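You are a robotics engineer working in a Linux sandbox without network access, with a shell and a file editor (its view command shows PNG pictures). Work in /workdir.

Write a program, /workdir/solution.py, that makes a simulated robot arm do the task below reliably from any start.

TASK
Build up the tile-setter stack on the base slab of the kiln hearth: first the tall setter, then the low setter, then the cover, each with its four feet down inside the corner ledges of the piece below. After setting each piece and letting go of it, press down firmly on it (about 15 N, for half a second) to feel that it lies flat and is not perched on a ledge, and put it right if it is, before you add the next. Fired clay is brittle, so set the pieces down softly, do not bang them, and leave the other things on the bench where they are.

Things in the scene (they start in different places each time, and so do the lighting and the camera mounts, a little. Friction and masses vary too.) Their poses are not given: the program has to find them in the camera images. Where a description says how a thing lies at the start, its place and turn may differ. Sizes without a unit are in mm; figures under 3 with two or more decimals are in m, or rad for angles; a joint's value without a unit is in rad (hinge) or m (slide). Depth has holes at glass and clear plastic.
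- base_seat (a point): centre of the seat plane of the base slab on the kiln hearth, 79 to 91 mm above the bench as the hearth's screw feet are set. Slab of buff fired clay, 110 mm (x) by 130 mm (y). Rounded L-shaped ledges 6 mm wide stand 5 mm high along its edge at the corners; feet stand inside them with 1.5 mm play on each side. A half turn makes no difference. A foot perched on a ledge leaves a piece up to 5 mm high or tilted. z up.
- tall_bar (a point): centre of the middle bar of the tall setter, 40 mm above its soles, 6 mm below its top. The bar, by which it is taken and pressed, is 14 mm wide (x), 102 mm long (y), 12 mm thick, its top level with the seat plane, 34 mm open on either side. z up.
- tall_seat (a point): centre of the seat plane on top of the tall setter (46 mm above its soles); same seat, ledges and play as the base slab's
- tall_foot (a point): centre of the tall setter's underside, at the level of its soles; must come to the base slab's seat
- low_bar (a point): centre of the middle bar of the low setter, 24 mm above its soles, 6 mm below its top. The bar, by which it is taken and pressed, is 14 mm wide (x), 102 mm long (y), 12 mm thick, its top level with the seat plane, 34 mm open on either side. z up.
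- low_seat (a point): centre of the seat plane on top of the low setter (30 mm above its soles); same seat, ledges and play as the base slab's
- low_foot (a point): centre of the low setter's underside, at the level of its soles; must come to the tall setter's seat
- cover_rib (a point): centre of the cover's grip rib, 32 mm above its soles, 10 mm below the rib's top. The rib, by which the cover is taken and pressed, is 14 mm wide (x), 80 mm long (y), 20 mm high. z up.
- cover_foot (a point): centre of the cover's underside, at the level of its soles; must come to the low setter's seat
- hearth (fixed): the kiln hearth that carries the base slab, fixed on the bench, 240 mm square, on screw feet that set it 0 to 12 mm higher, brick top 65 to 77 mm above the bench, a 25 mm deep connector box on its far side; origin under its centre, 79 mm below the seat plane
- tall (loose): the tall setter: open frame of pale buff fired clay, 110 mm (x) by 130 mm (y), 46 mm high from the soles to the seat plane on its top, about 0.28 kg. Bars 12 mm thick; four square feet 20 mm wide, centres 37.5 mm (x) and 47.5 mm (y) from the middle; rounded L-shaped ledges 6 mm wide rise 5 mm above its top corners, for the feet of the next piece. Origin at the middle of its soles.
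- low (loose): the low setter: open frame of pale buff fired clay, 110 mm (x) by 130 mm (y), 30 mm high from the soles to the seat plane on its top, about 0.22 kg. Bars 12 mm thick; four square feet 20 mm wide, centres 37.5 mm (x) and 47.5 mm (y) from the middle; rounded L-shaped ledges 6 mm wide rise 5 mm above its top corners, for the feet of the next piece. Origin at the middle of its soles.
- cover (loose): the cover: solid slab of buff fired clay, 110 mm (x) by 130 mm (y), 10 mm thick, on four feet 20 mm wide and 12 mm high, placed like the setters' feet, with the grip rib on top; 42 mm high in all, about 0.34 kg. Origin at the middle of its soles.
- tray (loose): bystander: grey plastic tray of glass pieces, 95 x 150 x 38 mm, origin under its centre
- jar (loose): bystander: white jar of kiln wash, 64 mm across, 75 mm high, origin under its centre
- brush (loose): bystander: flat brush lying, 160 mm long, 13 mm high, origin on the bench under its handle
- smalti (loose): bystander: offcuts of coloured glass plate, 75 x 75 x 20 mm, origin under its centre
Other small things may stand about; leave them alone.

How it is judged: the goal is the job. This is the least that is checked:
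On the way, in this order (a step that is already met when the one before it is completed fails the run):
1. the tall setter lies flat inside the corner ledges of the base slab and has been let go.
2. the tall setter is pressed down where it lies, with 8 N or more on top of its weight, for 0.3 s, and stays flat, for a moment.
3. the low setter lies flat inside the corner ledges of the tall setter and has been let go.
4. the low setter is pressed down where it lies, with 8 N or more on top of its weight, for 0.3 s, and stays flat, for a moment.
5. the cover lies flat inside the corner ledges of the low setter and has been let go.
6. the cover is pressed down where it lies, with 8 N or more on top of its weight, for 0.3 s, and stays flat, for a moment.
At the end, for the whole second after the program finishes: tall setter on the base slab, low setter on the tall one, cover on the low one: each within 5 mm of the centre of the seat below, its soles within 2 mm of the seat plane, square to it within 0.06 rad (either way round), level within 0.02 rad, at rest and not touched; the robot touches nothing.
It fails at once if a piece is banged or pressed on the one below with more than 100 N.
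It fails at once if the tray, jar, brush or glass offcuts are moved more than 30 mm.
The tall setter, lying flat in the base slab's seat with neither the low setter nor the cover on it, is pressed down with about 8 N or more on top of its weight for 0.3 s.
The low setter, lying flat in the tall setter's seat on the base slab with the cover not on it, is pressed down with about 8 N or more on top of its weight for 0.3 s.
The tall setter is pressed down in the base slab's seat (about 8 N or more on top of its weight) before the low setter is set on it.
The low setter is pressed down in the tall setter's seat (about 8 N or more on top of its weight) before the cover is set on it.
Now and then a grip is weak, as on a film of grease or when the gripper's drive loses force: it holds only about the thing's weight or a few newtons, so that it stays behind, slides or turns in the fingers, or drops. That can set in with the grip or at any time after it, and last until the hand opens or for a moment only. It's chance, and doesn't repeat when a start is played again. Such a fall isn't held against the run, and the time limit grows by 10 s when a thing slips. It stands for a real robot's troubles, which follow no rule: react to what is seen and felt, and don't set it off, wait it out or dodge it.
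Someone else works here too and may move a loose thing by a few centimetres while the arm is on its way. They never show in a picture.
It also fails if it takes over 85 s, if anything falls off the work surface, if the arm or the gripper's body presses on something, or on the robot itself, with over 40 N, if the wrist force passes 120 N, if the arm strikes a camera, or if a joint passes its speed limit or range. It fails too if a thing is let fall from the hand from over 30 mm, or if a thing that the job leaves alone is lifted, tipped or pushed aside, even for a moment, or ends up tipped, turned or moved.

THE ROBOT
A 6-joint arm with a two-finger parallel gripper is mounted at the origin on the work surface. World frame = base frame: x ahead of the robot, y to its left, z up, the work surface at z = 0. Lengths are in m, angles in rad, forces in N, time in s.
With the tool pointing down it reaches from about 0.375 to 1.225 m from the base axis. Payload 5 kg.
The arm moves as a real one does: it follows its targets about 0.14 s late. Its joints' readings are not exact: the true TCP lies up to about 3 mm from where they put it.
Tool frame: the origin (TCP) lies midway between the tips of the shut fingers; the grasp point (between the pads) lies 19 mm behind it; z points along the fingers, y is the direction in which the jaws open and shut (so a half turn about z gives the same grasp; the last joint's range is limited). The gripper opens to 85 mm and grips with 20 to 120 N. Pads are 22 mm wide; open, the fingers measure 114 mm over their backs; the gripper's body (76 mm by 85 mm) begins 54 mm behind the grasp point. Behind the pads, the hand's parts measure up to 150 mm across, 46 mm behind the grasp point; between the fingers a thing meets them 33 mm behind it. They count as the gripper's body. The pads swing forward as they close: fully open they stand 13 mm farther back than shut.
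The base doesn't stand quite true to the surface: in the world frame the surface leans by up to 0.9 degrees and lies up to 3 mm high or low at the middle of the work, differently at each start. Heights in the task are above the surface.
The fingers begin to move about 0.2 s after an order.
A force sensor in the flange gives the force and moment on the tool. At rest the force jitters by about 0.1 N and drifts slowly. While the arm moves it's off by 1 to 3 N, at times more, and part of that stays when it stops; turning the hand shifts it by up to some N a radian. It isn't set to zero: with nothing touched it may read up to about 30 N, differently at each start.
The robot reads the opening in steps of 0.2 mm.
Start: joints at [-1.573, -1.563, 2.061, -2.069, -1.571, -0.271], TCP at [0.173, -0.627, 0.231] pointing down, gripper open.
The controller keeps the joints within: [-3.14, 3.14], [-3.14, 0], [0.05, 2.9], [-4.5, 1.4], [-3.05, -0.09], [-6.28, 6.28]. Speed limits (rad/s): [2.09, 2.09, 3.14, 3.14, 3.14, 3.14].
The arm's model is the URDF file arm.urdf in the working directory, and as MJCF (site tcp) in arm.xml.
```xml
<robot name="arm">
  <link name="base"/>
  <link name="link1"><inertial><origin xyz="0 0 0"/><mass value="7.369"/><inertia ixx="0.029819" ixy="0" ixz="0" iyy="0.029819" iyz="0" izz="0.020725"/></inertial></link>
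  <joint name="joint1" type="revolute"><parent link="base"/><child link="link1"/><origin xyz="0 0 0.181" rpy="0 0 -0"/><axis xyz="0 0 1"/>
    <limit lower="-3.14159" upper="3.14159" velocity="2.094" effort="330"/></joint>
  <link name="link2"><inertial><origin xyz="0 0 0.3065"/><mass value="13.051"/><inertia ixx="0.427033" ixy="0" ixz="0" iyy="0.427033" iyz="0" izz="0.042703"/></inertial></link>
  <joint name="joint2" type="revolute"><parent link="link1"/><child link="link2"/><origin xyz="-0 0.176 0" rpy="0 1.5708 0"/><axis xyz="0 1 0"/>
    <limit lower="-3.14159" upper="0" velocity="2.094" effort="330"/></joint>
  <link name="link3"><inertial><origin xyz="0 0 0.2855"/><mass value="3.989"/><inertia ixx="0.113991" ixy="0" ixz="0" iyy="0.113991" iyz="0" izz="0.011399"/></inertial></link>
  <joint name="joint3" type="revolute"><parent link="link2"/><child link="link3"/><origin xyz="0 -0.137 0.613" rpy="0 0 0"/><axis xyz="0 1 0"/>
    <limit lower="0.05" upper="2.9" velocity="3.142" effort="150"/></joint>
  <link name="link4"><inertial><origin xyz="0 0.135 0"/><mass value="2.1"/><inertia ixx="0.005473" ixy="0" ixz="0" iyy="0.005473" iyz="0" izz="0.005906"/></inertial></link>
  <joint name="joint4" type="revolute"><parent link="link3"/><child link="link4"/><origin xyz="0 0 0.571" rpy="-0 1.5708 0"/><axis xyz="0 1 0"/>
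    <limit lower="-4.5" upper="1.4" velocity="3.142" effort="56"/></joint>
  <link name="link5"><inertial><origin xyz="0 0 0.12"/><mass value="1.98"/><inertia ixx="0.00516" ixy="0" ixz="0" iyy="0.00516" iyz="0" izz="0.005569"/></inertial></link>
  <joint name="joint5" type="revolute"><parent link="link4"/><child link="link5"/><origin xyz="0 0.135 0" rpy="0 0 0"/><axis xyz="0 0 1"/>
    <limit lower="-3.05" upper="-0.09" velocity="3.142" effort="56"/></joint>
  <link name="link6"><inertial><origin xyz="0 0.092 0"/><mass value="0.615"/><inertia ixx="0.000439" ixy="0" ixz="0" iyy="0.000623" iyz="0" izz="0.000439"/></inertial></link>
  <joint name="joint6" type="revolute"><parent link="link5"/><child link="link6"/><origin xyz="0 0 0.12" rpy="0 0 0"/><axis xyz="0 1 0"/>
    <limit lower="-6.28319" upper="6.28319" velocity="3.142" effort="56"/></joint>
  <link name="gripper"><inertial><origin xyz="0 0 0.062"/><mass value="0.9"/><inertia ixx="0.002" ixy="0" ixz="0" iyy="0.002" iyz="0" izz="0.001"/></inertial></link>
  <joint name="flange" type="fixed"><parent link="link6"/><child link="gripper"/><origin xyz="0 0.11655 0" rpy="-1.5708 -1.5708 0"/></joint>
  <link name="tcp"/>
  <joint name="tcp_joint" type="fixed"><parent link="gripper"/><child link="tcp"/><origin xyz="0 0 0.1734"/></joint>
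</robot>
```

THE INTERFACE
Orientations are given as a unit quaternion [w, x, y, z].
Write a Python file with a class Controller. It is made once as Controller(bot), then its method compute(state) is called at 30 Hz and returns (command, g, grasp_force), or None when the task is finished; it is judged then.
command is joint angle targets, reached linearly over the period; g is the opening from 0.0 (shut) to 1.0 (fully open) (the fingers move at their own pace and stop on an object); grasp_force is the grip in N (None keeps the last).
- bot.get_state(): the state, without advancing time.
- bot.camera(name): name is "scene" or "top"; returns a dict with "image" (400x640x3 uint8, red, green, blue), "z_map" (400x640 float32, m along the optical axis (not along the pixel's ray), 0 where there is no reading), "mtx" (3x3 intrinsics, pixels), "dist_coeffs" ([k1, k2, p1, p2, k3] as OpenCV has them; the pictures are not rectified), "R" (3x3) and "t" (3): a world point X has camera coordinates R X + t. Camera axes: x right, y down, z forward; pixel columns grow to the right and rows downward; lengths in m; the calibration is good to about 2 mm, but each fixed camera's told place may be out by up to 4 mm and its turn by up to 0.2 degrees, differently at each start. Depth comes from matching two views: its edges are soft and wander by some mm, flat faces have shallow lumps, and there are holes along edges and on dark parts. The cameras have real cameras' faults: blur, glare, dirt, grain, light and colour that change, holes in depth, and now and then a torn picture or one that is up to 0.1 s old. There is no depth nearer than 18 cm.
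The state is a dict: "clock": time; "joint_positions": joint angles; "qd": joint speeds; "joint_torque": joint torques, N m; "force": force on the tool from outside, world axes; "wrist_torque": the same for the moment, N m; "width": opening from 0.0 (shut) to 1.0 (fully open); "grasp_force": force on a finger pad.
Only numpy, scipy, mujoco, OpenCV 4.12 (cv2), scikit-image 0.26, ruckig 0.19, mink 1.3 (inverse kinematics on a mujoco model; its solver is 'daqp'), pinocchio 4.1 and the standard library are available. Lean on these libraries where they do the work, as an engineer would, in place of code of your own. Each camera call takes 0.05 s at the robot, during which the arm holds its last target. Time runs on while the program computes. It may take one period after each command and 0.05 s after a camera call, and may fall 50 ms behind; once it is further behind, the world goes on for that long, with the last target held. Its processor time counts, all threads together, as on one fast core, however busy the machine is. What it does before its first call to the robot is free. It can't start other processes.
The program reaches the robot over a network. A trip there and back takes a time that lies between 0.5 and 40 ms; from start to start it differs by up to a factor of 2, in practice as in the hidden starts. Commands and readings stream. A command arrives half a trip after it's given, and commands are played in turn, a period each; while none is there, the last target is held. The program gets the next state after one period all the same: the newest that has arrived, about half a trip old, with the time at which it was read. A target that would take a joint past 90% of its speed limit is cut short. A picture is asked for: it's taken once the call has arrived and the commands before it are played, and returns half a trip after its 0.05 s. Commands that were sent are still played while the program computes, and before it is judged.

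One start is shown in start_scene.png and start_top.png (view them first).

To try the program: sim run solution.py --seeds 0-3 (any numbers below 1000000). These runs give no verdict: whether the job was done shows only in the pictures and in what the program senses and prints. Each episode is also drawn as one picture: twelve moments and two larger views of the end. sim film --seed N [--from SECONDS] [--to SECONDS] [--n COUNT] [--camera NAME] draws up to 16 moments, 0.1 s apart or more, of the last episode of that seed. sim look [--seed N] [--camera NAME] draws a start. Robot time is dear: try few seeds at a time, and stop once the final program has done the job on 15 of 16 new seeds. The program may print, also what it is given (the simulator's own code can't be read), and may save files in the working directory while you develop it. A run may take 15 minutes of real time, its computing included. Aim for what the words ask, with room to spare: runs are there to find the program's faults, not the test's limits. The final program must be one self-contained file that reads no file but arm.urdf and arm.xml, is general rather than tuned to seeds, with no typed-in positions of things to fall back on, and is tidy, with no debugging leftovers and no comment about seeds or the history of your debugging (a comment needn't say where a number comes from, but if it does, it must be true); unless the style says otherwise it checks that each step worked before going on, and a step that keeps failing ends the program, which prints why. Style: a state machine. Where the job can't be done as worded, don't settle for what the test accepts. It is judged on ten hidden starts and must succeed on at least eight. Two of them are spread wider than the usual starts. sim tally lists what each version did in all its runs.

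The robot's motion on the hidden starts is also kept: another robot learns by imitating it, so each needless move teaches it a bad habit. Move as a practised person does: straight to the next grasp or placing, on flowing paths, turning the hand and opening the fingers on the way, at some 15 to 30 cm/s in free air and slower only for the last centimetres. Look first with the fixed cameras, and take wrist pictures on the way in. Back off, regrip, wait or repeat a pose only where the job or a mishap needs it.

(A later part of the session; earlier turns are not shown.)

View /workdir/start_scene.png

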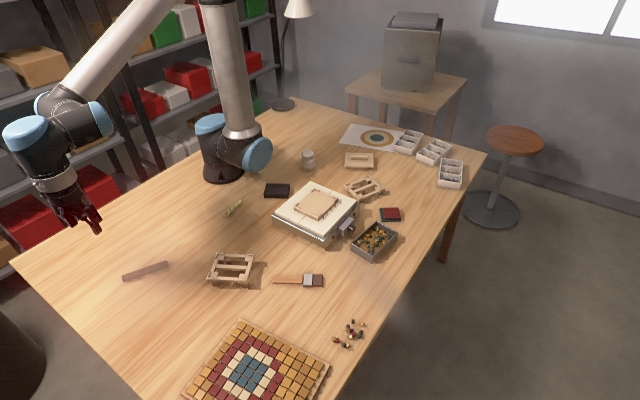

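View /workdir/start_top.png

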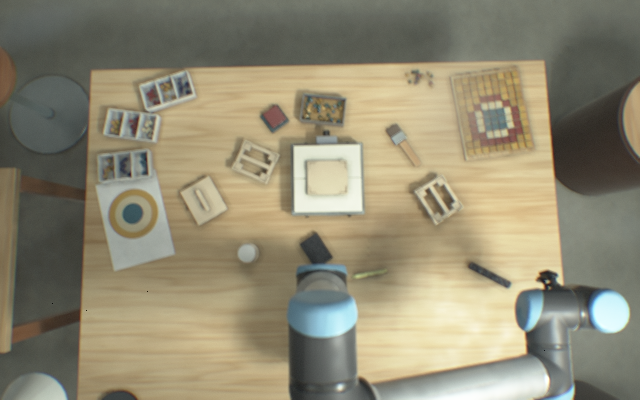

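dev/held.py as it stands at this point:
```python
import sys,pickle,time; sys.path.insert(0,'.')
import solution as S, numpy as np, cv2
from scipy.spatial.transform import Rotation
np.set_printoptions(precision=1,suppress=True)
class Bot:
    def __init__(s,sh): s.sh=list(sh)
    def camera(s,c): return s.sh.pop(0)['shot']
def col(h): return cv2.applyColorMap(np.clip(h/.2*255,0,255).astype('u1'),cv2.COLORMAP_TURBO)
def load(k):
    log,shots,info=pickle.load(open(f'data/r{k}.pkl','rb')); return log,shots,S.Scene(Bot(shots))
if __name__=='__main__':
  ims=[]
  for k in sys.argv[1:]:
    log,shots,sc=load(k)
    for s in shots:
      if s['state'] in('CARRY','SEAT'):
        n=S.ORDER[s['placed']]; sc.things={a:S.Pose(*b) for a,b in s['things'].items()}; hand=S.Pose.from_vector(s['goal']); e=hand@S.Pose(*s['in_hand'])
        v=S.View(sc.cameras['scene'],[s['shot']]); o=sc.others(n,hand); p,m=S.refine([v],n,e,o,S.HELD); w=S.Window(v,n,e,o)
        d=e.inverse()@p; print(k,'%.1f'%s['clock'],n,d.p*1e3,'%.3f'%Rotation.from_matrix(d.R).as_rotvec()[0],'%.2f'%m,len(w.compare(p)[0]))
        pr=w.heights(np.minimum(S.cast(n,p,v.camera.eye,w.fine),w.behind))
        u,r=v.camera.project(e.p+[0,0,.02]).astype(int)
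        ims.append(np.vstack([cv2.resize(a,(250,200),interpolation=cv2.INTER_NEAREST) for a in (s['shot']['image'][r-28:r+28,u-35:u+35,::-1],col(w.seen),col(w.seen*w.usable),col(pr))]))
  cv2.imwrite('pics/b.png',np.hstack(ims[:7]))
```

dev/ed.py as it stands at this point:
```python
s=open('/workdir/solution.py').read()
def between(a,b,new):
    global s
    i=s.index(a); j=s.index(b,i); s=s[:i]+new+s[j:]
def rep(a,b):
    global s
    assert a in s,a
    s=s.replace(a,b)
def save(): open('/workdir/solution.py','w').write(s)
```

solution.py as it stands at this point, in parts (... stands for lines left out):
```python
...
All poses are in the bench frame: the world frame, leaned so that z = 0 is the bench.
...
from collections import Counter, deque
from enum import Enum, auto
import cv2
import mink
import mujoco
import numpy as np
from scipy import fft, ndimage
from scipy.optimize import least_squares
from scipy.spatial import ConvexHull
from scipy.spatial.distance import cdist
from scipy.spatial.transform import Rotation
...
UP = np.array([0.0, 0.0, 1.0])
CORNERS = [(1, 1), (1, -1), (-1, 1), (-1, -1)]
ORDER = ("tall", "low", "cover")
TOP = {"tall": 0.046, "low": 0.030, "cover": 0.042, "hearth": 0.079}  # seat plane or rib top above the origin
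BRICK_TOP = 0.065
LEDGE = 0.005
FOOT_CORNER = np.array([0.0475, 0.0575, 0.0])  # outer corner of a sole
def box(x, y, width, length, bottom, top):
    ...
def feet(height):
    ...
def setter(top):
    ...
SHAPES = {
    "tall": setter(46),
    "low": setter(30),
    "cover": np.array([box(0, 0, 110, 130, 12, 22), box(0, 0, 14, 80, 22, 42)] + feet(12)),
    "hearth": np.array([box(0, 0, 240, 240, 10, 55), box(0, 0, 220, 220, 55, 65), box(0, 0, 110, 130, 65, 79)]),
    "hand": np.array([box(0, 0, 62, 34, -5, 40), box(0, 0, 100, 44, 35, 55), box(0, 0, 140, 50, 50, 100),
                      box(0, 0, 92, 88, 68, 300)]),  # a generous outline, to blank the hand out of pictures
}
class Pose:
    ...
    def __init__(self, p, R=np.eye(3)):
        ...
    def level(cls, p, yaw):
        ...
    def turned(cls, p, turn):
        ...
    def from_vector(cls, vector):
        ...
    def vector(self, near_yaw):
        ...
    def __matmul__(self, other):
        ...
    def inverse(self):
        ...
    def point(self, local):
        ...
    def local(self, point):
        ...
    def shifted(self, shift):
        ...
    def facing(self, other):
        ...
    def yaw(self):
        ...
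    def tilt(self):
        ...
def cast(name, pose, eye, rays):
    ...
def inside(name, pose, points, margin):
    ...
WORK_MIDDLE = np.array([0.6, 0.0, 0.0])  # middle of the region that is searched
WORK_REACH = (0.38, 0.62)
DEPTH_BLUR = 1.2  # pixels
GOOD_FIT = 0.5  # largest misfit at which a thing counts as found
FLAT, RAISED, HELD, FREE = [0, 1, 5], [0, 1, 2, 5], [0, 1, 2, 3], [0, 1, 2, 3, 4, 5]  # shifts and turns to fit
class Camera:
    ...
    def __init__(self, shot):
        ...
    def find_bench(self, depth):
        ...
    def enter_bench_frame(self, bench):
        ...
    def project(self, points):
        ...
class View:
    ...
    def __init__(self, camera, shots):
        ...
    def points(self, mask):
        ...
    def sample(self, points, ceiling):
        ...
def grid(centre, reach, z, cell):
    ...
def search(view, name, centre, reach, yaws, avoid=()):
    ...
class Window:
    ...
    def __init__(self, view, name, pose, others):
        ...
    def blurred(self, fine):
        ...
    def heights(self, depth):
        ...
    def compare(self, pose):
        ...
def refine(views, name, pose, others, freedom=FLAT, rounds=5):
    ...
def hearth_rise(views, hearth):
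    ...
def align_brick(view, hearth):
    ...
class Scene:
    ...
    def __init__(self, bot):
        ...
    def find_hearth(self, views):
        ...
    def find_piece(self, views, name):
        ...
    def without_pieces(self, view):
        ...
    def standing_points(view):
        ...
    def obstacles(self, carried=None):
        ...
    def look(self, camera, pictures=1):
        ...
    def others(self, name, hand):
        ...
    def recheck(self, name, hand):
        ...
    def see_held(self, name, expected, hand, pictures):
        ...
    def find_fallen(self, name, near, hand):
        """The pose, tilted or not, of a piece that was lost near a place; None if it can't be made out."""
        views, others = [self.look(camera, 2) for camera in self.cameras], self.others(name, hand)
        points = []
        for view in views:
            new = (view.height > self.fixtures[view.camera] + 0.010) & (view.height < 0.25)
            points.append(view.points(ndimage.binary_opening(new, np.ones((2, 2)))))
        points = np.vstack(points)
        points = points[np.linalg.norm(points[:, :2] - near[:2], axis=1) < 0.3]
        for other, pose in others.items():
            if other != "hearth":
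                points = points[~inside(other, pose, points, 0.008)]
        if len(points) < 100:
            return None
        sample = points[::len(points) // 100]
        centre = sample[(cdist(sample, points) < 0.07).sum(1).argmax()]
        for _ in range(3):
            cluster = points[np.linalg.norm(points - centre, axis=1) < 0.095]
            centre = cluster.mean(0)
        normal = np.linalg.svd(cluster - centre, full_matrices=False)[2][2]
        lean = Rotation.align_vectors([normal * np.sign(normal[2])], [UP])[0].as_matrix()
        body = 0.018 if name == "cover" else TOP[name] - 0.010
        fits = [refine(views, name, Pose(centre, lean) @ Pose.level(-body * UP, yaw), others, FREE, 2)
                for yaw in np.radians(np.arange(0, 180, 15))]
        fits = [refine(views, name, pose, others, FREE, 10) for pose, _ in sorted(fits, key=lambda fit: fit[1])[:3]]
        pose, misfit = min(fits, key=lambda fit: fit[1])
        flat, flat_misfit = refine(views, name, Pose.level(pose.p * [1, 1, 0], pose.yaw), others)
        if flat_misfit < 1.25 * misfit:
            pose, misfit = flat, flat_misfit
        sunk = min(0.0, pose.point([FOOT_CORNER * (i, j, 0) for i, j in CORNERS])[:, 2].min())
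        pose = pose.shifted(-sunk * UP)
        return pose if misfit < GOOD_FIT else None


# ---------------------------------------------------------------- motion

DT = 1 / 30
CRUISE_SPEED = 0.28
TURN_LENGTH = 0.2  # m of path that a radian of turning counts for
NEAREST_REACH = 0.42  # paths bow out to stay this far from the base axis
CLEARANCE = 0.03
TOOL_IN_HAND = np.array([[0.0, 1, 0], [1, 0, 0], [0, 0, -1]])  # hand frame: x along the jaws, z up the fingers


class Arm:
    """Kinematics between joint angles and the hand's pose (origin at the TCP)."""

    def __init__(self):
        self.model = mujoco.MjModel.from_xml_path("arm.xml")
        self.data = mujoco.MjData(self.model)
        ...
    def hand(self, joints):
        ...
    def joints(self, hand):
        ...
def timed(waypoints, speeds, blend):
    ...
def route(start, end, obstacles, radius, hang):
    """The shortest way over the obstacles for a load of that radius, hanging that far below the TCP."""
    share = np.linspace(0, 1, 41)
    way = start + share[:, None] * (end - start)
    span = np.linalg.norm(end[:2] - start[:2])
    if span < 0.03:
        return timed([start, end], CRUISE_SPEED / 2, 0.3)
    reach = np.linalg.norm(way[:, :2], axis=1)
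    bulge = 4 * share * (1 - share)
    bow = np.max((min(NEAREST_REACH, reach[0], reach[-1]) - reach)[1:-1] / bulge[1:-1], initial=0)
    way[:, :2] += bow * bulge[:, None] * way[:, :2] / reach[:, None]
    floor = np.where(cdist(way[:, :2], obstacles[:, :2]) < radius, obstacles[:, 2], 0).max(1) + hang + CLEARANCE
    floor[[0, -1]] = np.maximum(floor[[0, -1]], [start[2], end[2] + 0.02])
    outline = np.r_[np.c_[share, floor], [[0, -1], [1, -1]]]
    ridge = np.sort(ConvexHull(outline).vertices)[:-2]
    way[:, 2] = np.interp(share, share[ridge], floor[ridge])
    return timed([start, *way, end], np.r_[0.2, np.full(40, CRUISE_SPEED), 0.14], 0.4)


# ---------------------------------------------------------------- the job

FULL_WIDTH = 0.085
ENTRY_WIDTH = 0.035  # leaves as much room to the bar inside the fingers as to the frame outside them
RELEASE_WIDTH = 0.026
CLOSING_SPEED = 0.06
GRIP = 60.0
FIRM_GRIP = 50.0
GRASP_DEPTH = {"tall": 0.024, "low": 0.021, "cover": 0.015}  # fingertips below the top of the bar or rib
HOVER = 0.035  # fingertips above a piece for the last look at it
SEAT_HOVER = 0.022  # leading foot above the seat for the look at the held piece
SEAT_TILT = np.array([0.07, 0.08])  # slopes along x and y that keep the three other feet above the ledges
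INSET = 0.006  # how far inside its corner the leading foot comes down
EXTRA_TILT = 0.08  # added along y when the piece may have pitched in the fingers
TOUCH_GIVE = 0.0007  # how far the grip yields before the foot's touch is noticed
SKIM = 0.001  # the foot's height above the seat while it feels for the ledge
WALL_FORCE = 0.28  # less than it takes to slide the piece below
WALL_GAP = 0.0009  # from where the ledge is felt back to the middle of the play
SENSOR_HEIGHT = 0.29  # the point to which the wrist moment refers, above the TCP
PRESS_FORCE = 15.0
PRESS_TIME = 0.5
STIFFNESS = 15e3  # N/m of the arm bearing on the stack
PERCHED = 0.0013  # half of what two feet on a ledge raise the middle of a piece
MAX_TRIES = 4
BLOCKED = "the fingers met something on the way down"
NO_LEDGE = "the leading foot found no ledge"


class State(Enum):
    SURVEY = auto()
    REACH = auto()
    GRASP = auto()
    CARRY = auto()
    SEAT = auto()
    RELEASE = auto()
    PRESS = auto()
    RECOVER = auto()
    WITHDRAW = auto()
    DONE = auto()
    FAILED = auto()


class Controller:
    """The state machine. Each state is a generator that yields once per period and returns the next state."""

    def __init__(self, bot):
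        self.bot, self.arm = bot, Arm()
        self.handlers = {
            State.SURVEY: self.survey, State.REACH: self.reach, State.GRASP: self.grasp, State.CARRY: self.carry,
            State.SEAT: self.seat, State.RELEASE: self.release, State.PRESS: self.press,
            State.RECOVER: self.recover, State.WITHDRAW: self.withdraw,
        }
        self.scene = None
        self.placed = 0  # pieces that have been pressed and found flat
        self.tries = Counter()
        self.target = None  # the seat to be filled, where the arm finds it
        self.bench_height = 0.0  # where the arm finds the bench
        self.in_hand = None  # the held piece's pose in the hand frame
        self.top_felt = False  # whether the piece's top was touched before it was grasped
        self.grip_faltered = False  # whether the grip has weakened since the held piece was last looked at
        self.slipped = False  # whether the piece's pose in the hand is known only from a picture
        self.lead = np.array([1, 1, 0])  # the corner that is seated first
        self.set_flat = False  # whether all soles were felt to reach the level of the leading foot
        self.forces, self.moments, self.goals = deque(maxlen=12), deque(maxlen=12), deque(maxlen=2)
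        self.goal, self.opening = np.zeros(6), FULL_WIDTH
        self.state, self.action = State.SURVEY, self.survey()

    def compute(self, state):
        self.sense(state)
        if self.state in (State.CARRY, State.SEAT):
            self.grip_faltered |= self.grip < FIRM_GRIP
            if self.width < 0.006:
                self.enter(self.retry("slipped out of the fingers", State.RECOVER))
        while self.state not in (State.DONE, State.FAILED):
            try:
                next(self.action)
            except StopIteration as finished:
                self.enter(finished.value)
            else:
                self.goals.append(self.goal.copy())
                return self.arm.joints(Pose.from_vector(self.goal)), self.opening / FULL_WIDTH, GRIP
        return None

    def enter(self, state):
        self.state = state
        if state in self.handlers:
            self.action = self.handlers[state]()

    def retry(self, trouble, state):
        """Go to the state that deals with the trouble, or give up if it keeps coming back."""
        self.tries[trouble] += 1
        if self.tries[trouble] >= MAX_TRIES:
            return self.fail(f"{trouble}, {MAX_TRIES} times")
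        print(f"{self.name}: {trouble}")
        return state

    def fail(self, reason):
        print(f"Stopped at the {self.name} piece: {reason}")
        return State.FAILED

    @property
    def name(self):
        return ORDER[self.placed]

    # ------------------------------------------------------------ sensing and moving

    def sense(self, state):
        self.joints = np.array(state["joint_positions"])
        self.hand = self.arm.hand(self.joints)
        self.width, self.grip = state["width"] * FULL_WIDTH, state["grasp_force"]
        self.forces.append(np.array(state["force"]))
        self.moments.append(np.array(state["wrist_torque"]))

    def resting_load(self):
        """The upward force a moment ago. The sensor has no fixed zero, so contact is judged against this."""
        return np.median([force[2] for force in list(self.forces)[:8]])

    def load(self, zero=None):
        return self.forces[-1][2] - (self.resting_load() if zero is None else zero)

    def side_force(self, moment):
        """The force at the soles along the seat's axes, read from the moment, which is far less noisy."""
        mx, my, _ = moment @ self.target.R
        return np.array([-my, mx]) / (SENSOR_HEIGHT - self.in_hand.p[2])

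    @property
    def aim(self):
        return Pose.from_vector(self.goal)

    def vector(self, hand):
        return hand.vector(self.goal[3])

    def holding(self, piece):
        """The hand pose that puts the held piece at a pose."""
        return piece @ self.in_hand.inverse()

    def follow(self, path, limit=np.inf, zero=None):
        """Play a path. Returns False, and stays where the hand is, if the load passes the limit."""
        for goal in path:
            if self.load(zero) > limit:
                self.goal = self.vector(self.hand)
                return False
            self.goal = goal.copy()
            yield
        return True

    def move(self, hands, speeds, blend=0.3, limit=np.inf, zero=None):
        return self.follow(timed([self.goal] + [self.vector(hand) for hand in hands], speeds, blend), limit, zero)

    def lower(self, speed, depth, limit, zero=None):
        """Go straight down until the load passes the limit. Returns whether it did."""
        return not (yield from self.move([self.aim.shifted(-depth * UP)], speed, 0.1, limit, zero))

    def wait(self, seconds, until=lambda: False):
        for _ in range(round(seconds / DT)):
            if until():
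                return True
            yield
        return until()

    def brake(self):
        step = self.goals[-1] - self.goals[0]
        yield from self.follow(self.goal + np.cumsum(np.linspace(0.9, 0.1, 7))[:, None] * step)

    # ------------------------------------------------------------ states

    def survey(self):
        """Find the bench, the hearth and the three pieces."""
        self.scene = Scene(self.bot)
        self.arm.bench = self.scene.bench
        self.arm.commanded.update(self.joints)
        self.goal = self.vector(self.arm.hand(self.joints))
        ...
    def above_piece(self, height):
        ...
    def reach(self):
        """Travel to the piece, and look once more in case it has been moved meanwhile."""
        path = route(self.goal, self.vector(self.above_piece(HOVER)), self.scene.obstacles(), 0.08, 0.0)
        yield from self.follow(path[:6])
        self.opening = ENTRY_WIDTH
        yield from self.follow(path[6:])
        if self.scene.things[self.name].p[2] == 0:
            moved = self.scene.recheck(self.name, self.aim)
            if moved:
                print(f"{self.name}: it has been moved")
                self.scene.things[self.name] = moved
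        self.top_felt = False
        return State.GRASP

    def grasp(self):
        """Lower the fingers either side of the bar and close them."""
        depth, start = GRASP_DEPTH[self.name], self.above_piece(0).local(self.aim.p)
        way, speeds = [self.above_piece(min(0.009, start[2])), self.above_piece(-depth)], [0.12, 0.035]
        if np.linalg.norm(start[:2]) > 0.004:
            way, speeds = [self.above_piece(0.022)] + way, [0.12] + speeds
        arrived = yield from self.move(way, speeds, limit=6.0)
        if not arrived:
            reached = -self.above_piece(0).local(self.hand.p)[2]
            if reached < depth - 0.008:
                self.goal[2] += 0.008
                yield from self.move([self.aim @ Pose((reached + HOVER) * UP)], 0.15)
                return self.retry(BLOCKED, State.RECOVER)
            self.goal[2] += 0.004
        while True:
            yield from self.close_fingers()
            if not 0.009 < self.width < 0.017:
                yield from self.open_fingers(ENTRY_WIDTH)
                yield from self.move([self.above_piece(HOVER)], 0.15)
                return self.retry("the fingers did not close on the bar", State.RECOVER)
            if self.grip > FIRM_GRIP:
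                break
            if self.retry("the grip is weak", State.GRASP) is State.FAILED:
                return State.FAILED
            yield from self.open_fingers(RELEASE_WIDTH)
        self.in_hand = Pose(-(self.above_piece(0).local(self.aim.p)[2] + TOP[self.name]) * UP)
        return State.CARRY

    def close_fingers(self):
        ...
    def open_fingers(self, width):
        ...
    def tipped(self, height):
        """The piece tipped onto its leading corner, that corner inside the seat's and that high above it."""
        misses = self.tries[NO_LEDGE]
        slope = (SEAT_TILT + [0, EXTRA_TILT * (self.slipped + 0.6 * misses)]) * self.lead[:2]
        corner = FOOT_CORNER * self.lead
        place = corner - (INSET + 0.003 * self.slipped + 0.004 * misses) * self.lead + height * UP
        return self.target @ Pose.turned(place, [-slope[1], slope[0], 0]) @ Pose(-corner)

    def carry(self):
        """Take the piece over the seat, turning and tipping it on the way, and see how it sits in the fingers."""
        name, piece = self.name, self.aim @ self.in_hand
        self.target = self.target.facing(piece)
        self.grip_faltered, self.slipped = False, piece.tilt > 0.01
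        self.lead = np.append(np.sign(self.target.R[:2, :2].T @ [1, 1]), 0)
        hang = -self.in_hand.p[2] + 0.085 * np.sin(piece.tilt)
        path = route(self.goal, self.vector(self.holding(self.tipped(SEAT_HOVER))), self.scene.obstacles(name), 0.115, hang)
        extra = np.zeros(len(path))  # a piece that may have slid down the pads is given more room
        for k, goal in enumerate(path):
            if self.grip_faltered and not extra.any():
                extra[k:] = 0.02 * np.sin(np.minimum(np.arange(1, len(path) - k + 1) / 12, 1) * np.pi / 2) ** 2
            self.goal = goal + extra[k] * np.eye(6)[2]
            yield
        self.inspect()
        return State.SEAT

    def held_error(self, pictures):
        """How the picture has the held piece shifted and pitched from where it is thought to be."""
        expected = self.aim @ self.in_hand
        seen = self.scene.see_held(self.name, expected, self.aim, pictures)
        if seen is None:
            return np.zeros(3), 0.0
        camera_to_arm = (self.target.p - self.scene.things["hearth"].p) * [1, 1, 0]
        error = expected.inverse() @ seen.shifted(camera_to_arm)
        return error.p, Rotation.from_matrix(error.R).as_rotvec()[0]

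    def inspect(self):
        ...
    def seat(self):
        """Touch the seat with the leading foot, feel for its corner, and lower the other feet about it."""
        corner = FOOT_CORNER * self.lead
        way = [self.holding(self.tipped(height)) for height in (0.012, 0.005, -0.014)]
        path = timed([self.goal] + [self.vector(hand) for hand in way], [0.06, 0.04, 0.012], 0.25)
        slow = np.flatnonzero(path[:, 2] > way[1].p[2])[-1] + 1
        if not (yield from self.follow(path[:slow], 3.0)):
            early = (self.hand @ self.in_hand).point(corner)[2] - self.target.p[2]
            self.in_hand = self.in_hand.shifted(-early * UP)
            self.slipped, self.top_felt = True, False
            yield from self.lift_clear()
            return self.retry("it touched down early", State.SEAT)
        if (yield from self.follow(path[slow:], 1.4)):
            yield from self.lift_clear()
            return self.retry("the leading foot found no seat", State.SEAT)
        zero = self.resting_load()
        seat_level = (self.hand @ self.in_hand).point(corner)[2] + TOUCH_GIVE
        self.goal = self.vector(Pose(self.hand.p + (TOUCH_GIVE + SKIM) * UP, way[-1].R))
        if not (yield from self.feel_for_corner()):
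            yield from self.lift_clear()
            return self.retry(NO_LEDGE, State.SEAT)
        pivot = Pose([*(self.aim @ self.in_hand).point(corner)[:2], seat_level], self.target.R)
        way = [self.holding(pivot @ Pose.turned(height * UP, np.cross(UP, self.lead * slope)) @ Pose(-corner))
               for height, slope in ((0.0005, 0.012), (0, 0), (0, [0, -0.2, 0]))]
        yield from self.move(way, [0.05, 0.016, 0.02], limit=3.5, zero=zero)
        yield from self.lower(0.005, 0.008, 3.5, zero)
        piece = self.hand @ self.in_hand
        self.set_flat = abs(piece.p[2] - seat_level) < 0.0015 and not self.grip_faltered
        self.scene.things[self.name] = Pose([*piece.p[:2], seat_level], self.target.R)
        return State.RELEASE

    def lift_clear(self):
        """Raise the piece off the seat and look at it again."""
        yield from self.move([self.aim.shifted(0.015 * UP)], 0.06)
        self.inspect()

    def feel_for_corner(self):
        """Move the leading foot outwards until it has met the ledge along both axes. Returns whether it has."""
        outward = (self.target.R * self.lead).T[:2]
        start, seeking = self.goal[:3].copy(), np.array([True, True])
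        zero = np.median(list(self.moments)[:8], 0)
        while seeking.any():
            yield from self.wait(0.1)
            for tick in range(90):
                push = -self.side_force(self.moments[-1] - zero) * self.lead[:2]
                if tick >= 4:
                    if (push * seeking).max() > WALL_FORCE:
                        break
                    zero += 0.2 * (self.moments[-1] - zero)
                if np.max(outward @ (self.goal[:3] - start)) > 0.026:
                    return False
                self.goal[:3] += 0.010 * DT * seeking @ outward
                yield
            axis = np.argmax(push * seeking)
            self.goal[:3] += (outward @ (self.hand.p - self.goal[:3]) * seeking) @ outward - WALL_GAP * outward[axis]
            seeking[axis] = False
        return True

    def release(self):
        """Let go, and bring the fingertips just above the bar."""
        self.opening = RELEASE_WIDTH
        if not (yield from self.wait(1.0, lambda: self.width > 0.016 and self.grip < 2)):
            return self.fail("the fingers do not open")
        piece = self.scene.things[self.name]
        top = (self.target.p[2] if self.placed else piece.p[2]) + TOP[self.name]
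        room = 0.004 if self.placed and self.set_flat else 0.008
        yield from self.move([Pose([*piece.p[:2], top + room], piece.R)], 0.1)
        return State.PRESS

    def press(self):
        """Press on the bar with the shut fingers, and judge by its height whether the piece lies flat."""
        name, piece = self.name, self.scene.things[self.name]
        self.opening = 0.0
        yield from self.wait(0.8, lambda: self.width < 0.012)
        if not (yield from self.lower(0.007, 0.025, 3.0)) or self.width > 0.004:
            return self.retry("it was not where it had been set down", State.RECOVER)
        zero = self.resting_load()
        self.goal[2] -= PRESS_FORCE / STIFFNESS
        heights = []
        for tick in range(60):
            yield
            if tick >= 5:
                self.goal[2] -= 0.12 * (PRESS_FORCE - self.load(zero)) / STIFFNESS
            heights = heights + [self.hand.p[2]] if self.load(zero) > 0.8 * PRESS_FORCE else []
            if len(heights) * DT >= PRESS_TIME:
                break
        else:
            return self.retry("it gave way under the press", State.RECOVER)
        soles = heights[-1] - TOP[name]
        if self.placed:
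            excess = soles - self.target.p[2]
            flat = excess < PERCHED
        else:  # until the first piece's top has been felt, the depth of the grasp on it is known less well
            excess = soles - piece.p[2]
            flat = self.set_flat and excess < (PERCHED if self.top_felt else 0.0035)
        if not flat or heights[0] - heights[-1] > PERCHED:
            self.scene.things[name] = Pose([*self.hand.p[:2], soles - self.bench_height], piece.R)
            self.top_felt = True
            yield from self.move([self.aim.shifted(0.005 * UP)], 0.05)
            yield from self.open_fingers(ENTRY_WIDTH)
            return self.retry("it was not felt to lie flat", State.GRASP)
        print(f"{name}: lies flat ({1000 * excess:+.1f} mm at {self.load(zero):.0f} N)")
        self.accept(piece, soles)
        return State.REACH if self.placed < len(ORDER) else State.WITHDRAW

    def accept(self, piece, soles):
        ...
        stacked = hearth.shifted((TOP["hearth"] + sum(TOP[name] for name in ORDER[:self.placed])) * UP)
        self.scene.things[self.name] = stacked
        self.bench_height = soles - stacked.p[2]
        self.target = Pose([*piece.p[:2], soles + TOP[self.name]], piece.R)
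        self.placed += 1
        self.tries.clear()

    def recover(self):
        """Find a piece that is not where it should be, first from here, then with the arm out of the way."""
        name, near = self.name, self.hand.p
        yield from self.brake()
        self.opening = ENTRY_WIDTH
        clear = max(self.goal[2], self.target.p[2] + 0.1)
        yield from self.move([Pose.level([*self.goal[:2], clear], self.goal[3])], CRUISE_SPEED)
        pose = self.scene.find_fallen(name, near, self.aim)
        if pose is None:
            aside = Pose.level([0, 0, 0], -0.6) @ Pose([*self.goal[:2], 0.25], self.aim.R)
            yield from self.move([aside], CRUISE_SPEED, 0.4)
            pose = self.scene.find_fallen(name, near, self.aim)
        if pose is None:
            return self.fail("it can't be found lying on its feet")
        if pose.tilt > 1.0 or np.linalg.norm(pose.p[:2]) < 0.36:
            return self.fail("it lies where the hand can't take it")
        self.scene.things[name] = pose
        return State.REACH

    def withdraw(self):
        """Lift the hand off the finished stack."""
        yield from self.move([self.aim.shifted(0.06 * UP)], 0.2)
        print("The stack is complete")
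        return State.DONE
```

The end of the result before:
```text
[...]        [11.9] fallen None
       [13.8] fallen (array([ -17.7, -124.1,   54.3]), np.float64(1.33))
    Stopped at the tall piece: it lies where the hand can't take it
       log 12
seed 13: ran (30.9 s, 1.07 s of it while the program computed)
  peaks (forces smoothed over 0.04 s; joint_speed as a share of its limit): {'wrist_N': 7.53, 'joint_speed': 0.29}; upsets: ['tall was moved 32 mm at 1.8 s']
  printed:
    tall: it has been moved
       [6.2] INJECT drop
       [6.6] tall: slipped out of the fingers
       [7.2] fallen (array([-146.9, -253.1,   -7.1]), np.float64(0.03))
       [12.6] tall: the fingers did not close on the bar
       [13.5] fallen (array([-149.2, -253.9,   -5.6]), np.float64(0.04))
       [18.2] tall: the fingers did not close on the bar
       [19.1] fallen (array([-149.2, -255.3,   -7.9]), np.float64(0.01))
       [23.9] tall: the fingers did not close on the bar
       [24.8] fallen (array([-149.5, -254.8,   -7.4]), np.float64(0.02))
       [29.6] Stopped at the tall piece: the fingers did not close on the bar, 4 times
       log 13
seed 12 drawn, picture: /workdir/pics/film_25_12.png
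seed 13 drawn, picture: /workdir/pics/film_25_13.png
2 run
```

```bash
cd /workdir; python dev/plot.py data/r12.pkl 3 6; cat > dev/rec.py <<'E'
import sys; sys.path.insert(0,'dev')
from held import *
rows=[]
for k in sys.argv[1:]:
    log,shots,sc=load(k); R=[s for s in shots if s['state']=='RECOVER']; row=[]
    for i in range(0,len(R),4):
      for s in (R[i],R[i+2]):
        c=sc.cameras[s['cam']]; nxt=[x for x in shots if x['clock']>s['clock']+1]; n=S.ORDER[s['placed']]
        p=nxt[0]['things'][n][0] if nxt and nxt[0]['state']!='RECOVER' else sc.things['hearth'].point([-.02,-.13,.05])
        u,r=c.project(p).astype(int); v=S.View(c,[s['shot']])
        row.append(np.vstack([cv2.resize(a[r-36:r+36,u-36:u+36],(300,300),interpolation=cv2.INTER_CUBIC) for a in (s['shot']['image'][...,::-1],col(v.height*1.5))]))
    rows.append(np.hstack((row+[row[0]*0]*6)[:6]))
cv2.imwrite('pics/b.png',np.vstack(rows))
E
python dev/rec.py 12 13
```

View /workdir/pics/a.png

View /workdir/pics/b.png

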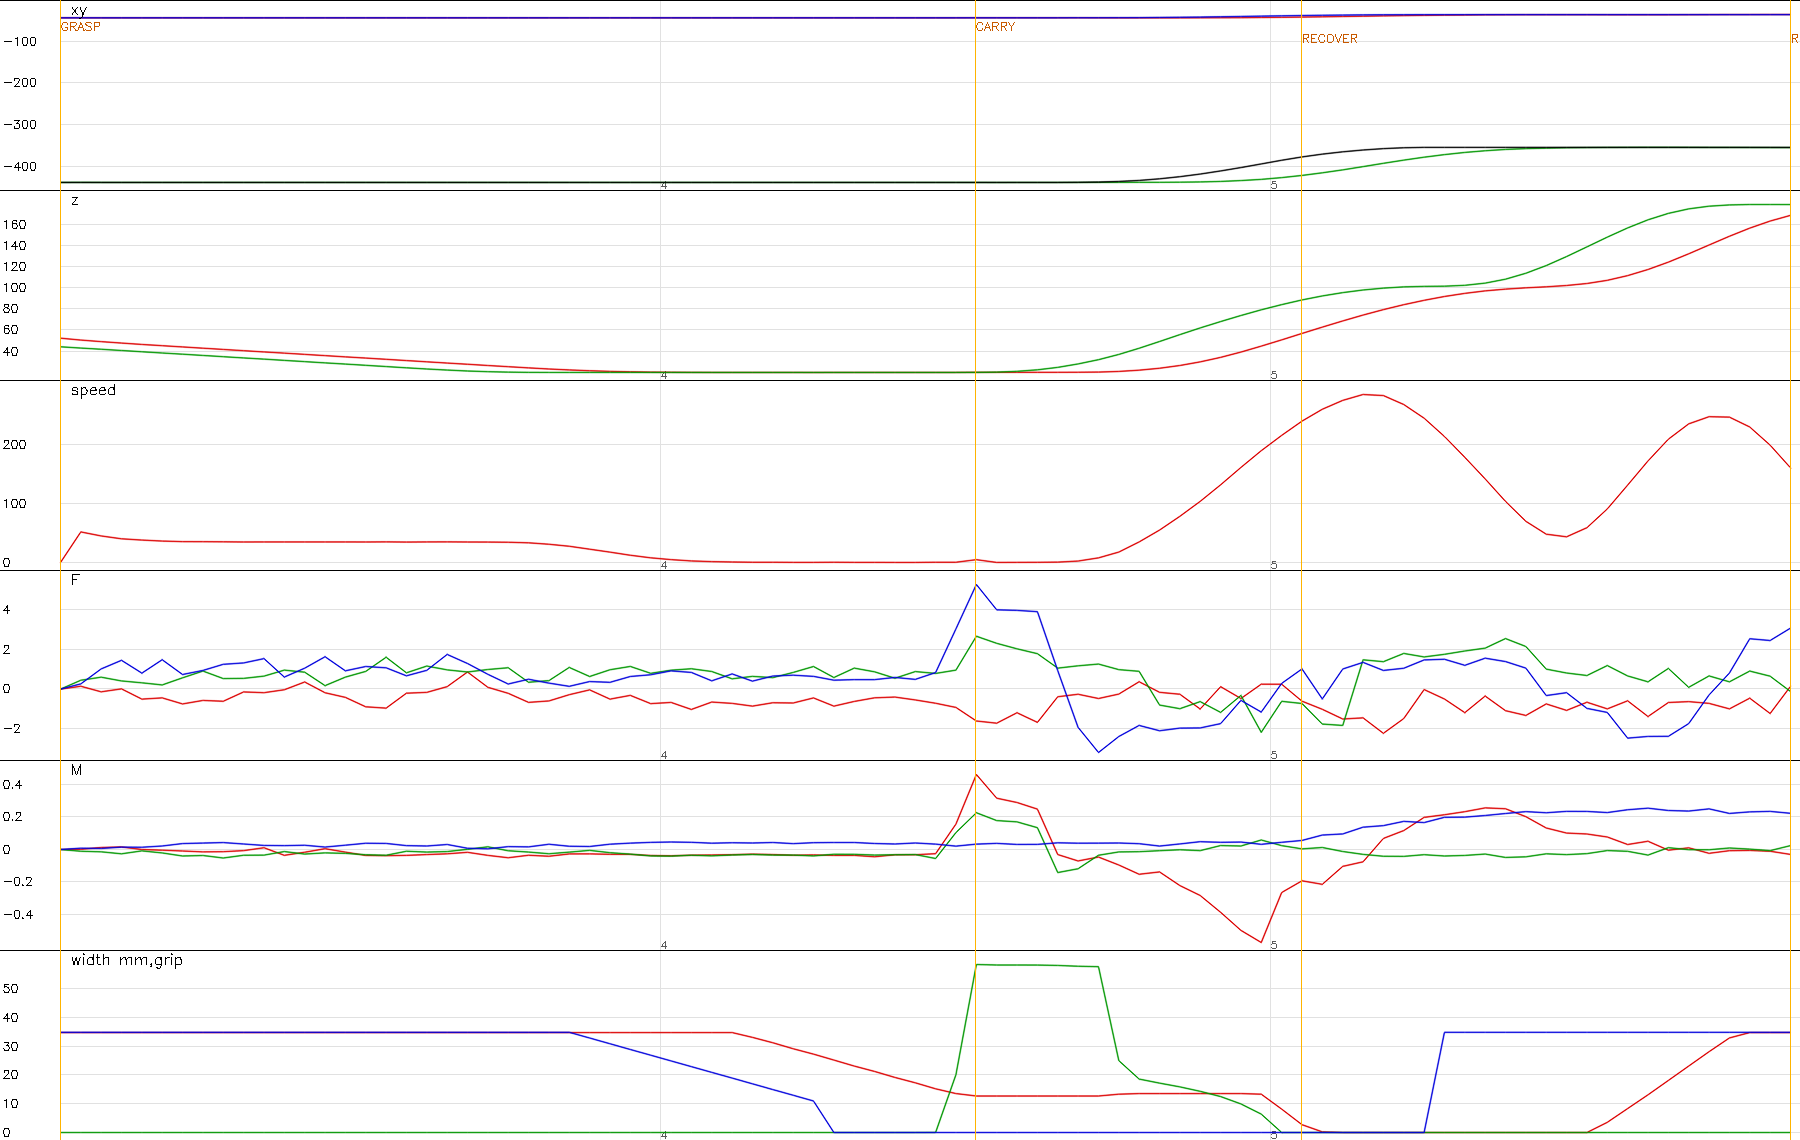

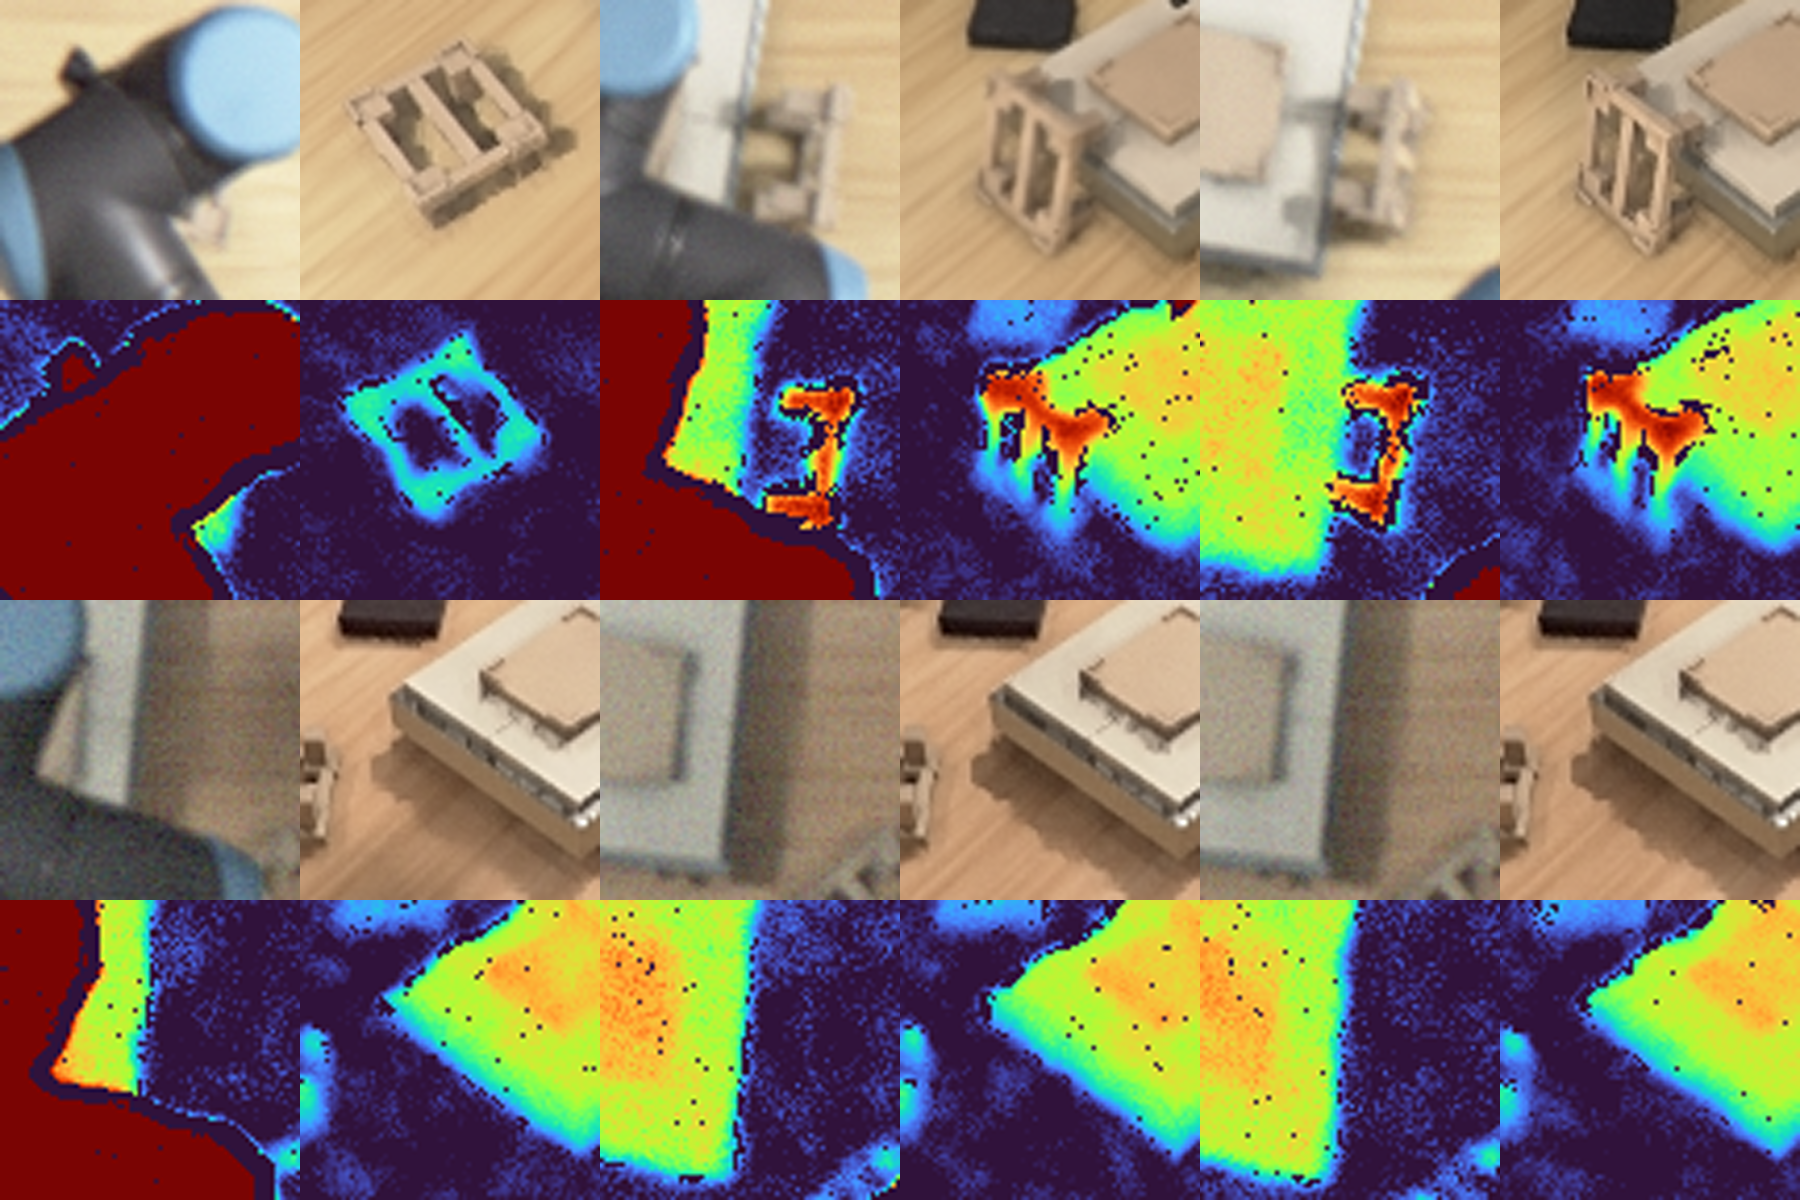

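```bash
cd /workdir; python - <<'E'
import sys; sys.path.insert(0,'dev')
from ed import *
rep("""        lean = Rotation.align_vectors([normal * np.sign(normal[2])], [UP])[0].as_matrix()
        body = 0.018 if name == "cover" else TOP[name] - 0.010
        fits = [refine(views, name, Pose(centre, lean) @ Pose.level(-body * UP, yaw), others, FREE, 2)
                for yaw in np.radians(np.arange(0, 180, 15))]
        fits = [refine(views, name, pose, others, FREE, 10) for pose, _ in sorted(fits, key=lambda fit: fit[1])[:3]]
        pose, misfit = min(fits, key=lambda fit: fit[1])
""","""        body = 0.018 if name == "cover" else TOP[name] - 0.010
        fits = []
        for side in (normal, -normal):
            plane = Pose(centre, Rotation.align_vectors([side], [UP])[0].as_matrix())
            rough = [refine(views, name, plane @ Pose.level(-body * UP, yaw), others, FREE, 2)
                     for yaw in np.radians(np.arange(0, 180, 22.5))]
            fits += [refine(views, name, pose, others, FREE, 10) for pose, _ in sorted(rough, key=lambda fit: fit[1])[:2]]
        pose, misfit = min(fits, key=lambda fit: fit[1])
""")
between("    def brake","    # ------------------------------------------------------------ states",'''    def brake(self):
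        """Come to a stop, going no lower than the hand is now."""
        step = self.goals[-1] - self.goals[0]
        step[2], self.goal[2] = max(step[2], 0.0005), max(self.goal[2], self.hand.p[2])
        yield from self.follow(self.goal + np.cumsum(np.linspace(0.9, 0.1, 7))[:, None] * step)

''')
between("    def recover","    def withdraw",'''    def recover(self):
        """Find a piece that is not where it should be, first from here, then with the arm out of the way."""
        name, near = self.name, self.hand.p
        yield from self.brake()
        self.opening = ENTRY_WIDTH
        floor = self.target.p[2] if np.linalg.norm(self.goal[:2] - self.target.p[:2]) < 0.2 else 0.0
        yield from self.move([Pose.level([*self.goal[:2], max(self.goal[2], floor + 0.11)], self.goal[3])], 0.2)
        pose = self.scene.find_fallen(name, near, self.aim)
        if pose is None:
            aside = Pose.level([0, 0, 0], -0.6) @ Pose([*self.goal[:2], 0.25], self.aim.R)
            yield from self.follow(route(self.goal, self.vector(aside), self.scene.obstacles(), HAND_RADIUS, 0.0))
            pose = self.scene.find_fallen(name, near, self.aim)
        if pose is None:
            return self.fail("it can't be found")
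        if pose.tilt > 0.9:
            return self.fail("it has fallen on its side or back, where it can't be taken by its bar")
        if np.linalg.norm(pose.p[:2]) < 0.34:
            return self.fail("it has fallen out of reach")
        self.scene.things[name] = pose
        return State.REACH

''')
rep("self.scene.obstacles(), 0.08, 0.0)","self.scene.obstacles(), HAND_RADIUS, 0.0)")
rep("CLEARANCE = 0.03\n","CLEARANCE = 0.03\nHAND_RADIUS = 0.08\nLOAD_RADIUS = 0.115  # a piece's half diagonal, and room for things that have been moved since they were seen\n")
rep("""        self.in_hand = Pose(-(self.above_piece(0).local(self.aim.p)[2] + TOP[self.name]) * UP)
""","""        self.in_hand = Pose(-(self.above_piece(0).local(self.aim.p)[2] + TOP[self.name]) * UP)
        self.grip_faltered, self.slipped = False, self.aim.tilt > 0.01
""")
between("    def carry","    def held_error",'''    def carry(self):
        """Take the piece over the seat, turning and tipping it on the way, and see how it sits in the fingers."""
        piece = self.aim @ self.in_hand
        self.target = self.target.facing(piece)
        self.lead = np.append(np.sign(self.target.R[:2, :2].T @ [1, 1]), 0)
        hang = 0.085 * np.sin(piece.tilt) - self.in_hand.p[2]
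        end = self.vector(self.holding(self.tipped(SEAT_HOVER)))
        extra = 0.0  # more room for a piece that may have slid down the pads
        for goal in route(self.goal, end, self.scene.obstacles(self.name), LOAD_RADIUS, hang):
            if self.load() > 10.0 and self.hand.p[2] > goal[2]:
                self.goal, self.grip_faltered = self.vector(self.hand.shifted(0.008 * UP)), True
                yield from self.move([self.aim.shifted(0.02 * UP)], 0.15)
                return self.retry("it met something on the way", State.CARRY)
            extra += 0.2 * (0.02 * self.grip_faltered - extra)
            self.goal = goal + np.r_[extra * UP, 0, 0, 0]
            yield
        self.inspect()
        return State.SEAT

''')
rep("""            yield from self.lift_clear()
            return self.retry("it touched down early", State.SEAT)""","""            return (yield from self.start_again("it touched down early"))""")
rep("""            yield from self.lift_clear()
            return self.retry("the leading foot found no seat", State.SEAT)""","""            return (yield from self.start_again("the leading foot found no seat"))""")
rep("""            yield from self.lift_clear()
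            return self.retry(NO_LEDGE, State.SEAT)""","""            return (yield from self.start_again(NO_LEDGE))""")
between("    def lift_clear","    def feel_for_corner",'''    def start_again(self, trouble):
        """Raise the piece for another go. If the grip is too weak for that, leave it where it rests and press it."""
        if self.grip < FIRM_GRIP:
            self.set_flat = False
            self.scene.things[self.name] = Pose([*(self.hand @ self.in_hand).p[:2], self.target.p[2]], self.target.R)
            return self.retry("the grip is weak", State.RELEASE)
        yield from self.move([self.aim.shifted(0.015 * UP)], 0.06)
        self.inspect()
        return self.retry(trouble, State.SEAT)

''')
rep("""        yield from self.wait(0.8, lambda: self.width < 0.012)
        if not (yield from self.lower(0.007, 0.025, 3.0)) or self.width > 0.004:
            return""","""        shut = yield from self.wait(0.8, lambda: self.width < 0.010)
        if not (shut and (yield from self.lower(0.008, 0.02, 3.0))):
            yield from self.open_fingers(ENTRY_WIDTH)
            return""")
rep("""        top = (self.target.p[2] if self.placed else piece.p[2]) + TOP[self.name]
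        room = 0.004 if self.placed and self.set_flat else 0.008
""","""        top = self.target.p[2] + TOP[self.name]
        room = (0.004 if self.placed else 0.007) + (0.0 if self.set_flat else 0.005)
""")
save()
E
cat > dev/rec2.py <<'E'
import sys; sys.path.insert(0,'dev')
from held import *
for k in sys.argv[1:]:
    log,shots,sc=load(k); R=[s for s in shots if s['state']=='RECOVER']
    for i in range(0,len(R),4):
        s=R[i]; sc.things={a:S.Pose(*b) for a,b in s['things'].items()}; sc.bot=Bot(R[i:i+4]); t=time.process_time()
        l=[l for l in log if l['tag']!='RECOVER' and l['clock']<s['clock']][-1]
        p=sc.find_fallen(S.ORDER[s['placed']],l['at'][:3],S.Pose.from_vector(s['goal']))
        print(k,'%.1f'%s['clock'],None if p is None else (sc.things['hearth'].local(p.p)*1e3,round(p.tilt,2)),'%.2f'%(time.process_time()-t))
E
OMP_NUM_THREADS=1 OPENBLAS_NUM_THREADS=1 python dev/rec2.py 12 13
```

```text
12 5.9 (array([ -43.5, -427.7,   -1.8]), np.float64(0.0)) 1.44
12 12.0 None 0.71
12 13.9 (array([ -18.2, -124.1,   54.8]), np.float64(1.33)) 0.65
13 7.3 None 0.83
13 13.5 (array([-147.1, -252.6,   40.7]), np.float64(3.11)) 1.00
13 19.2 (array([-147.4, -252.1,   42. ]), np.float64(3.1)) 0.92
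13 24.9 (array([-146.7, -251.4,   41.5]), np.float64(3.1)) 0.84
```

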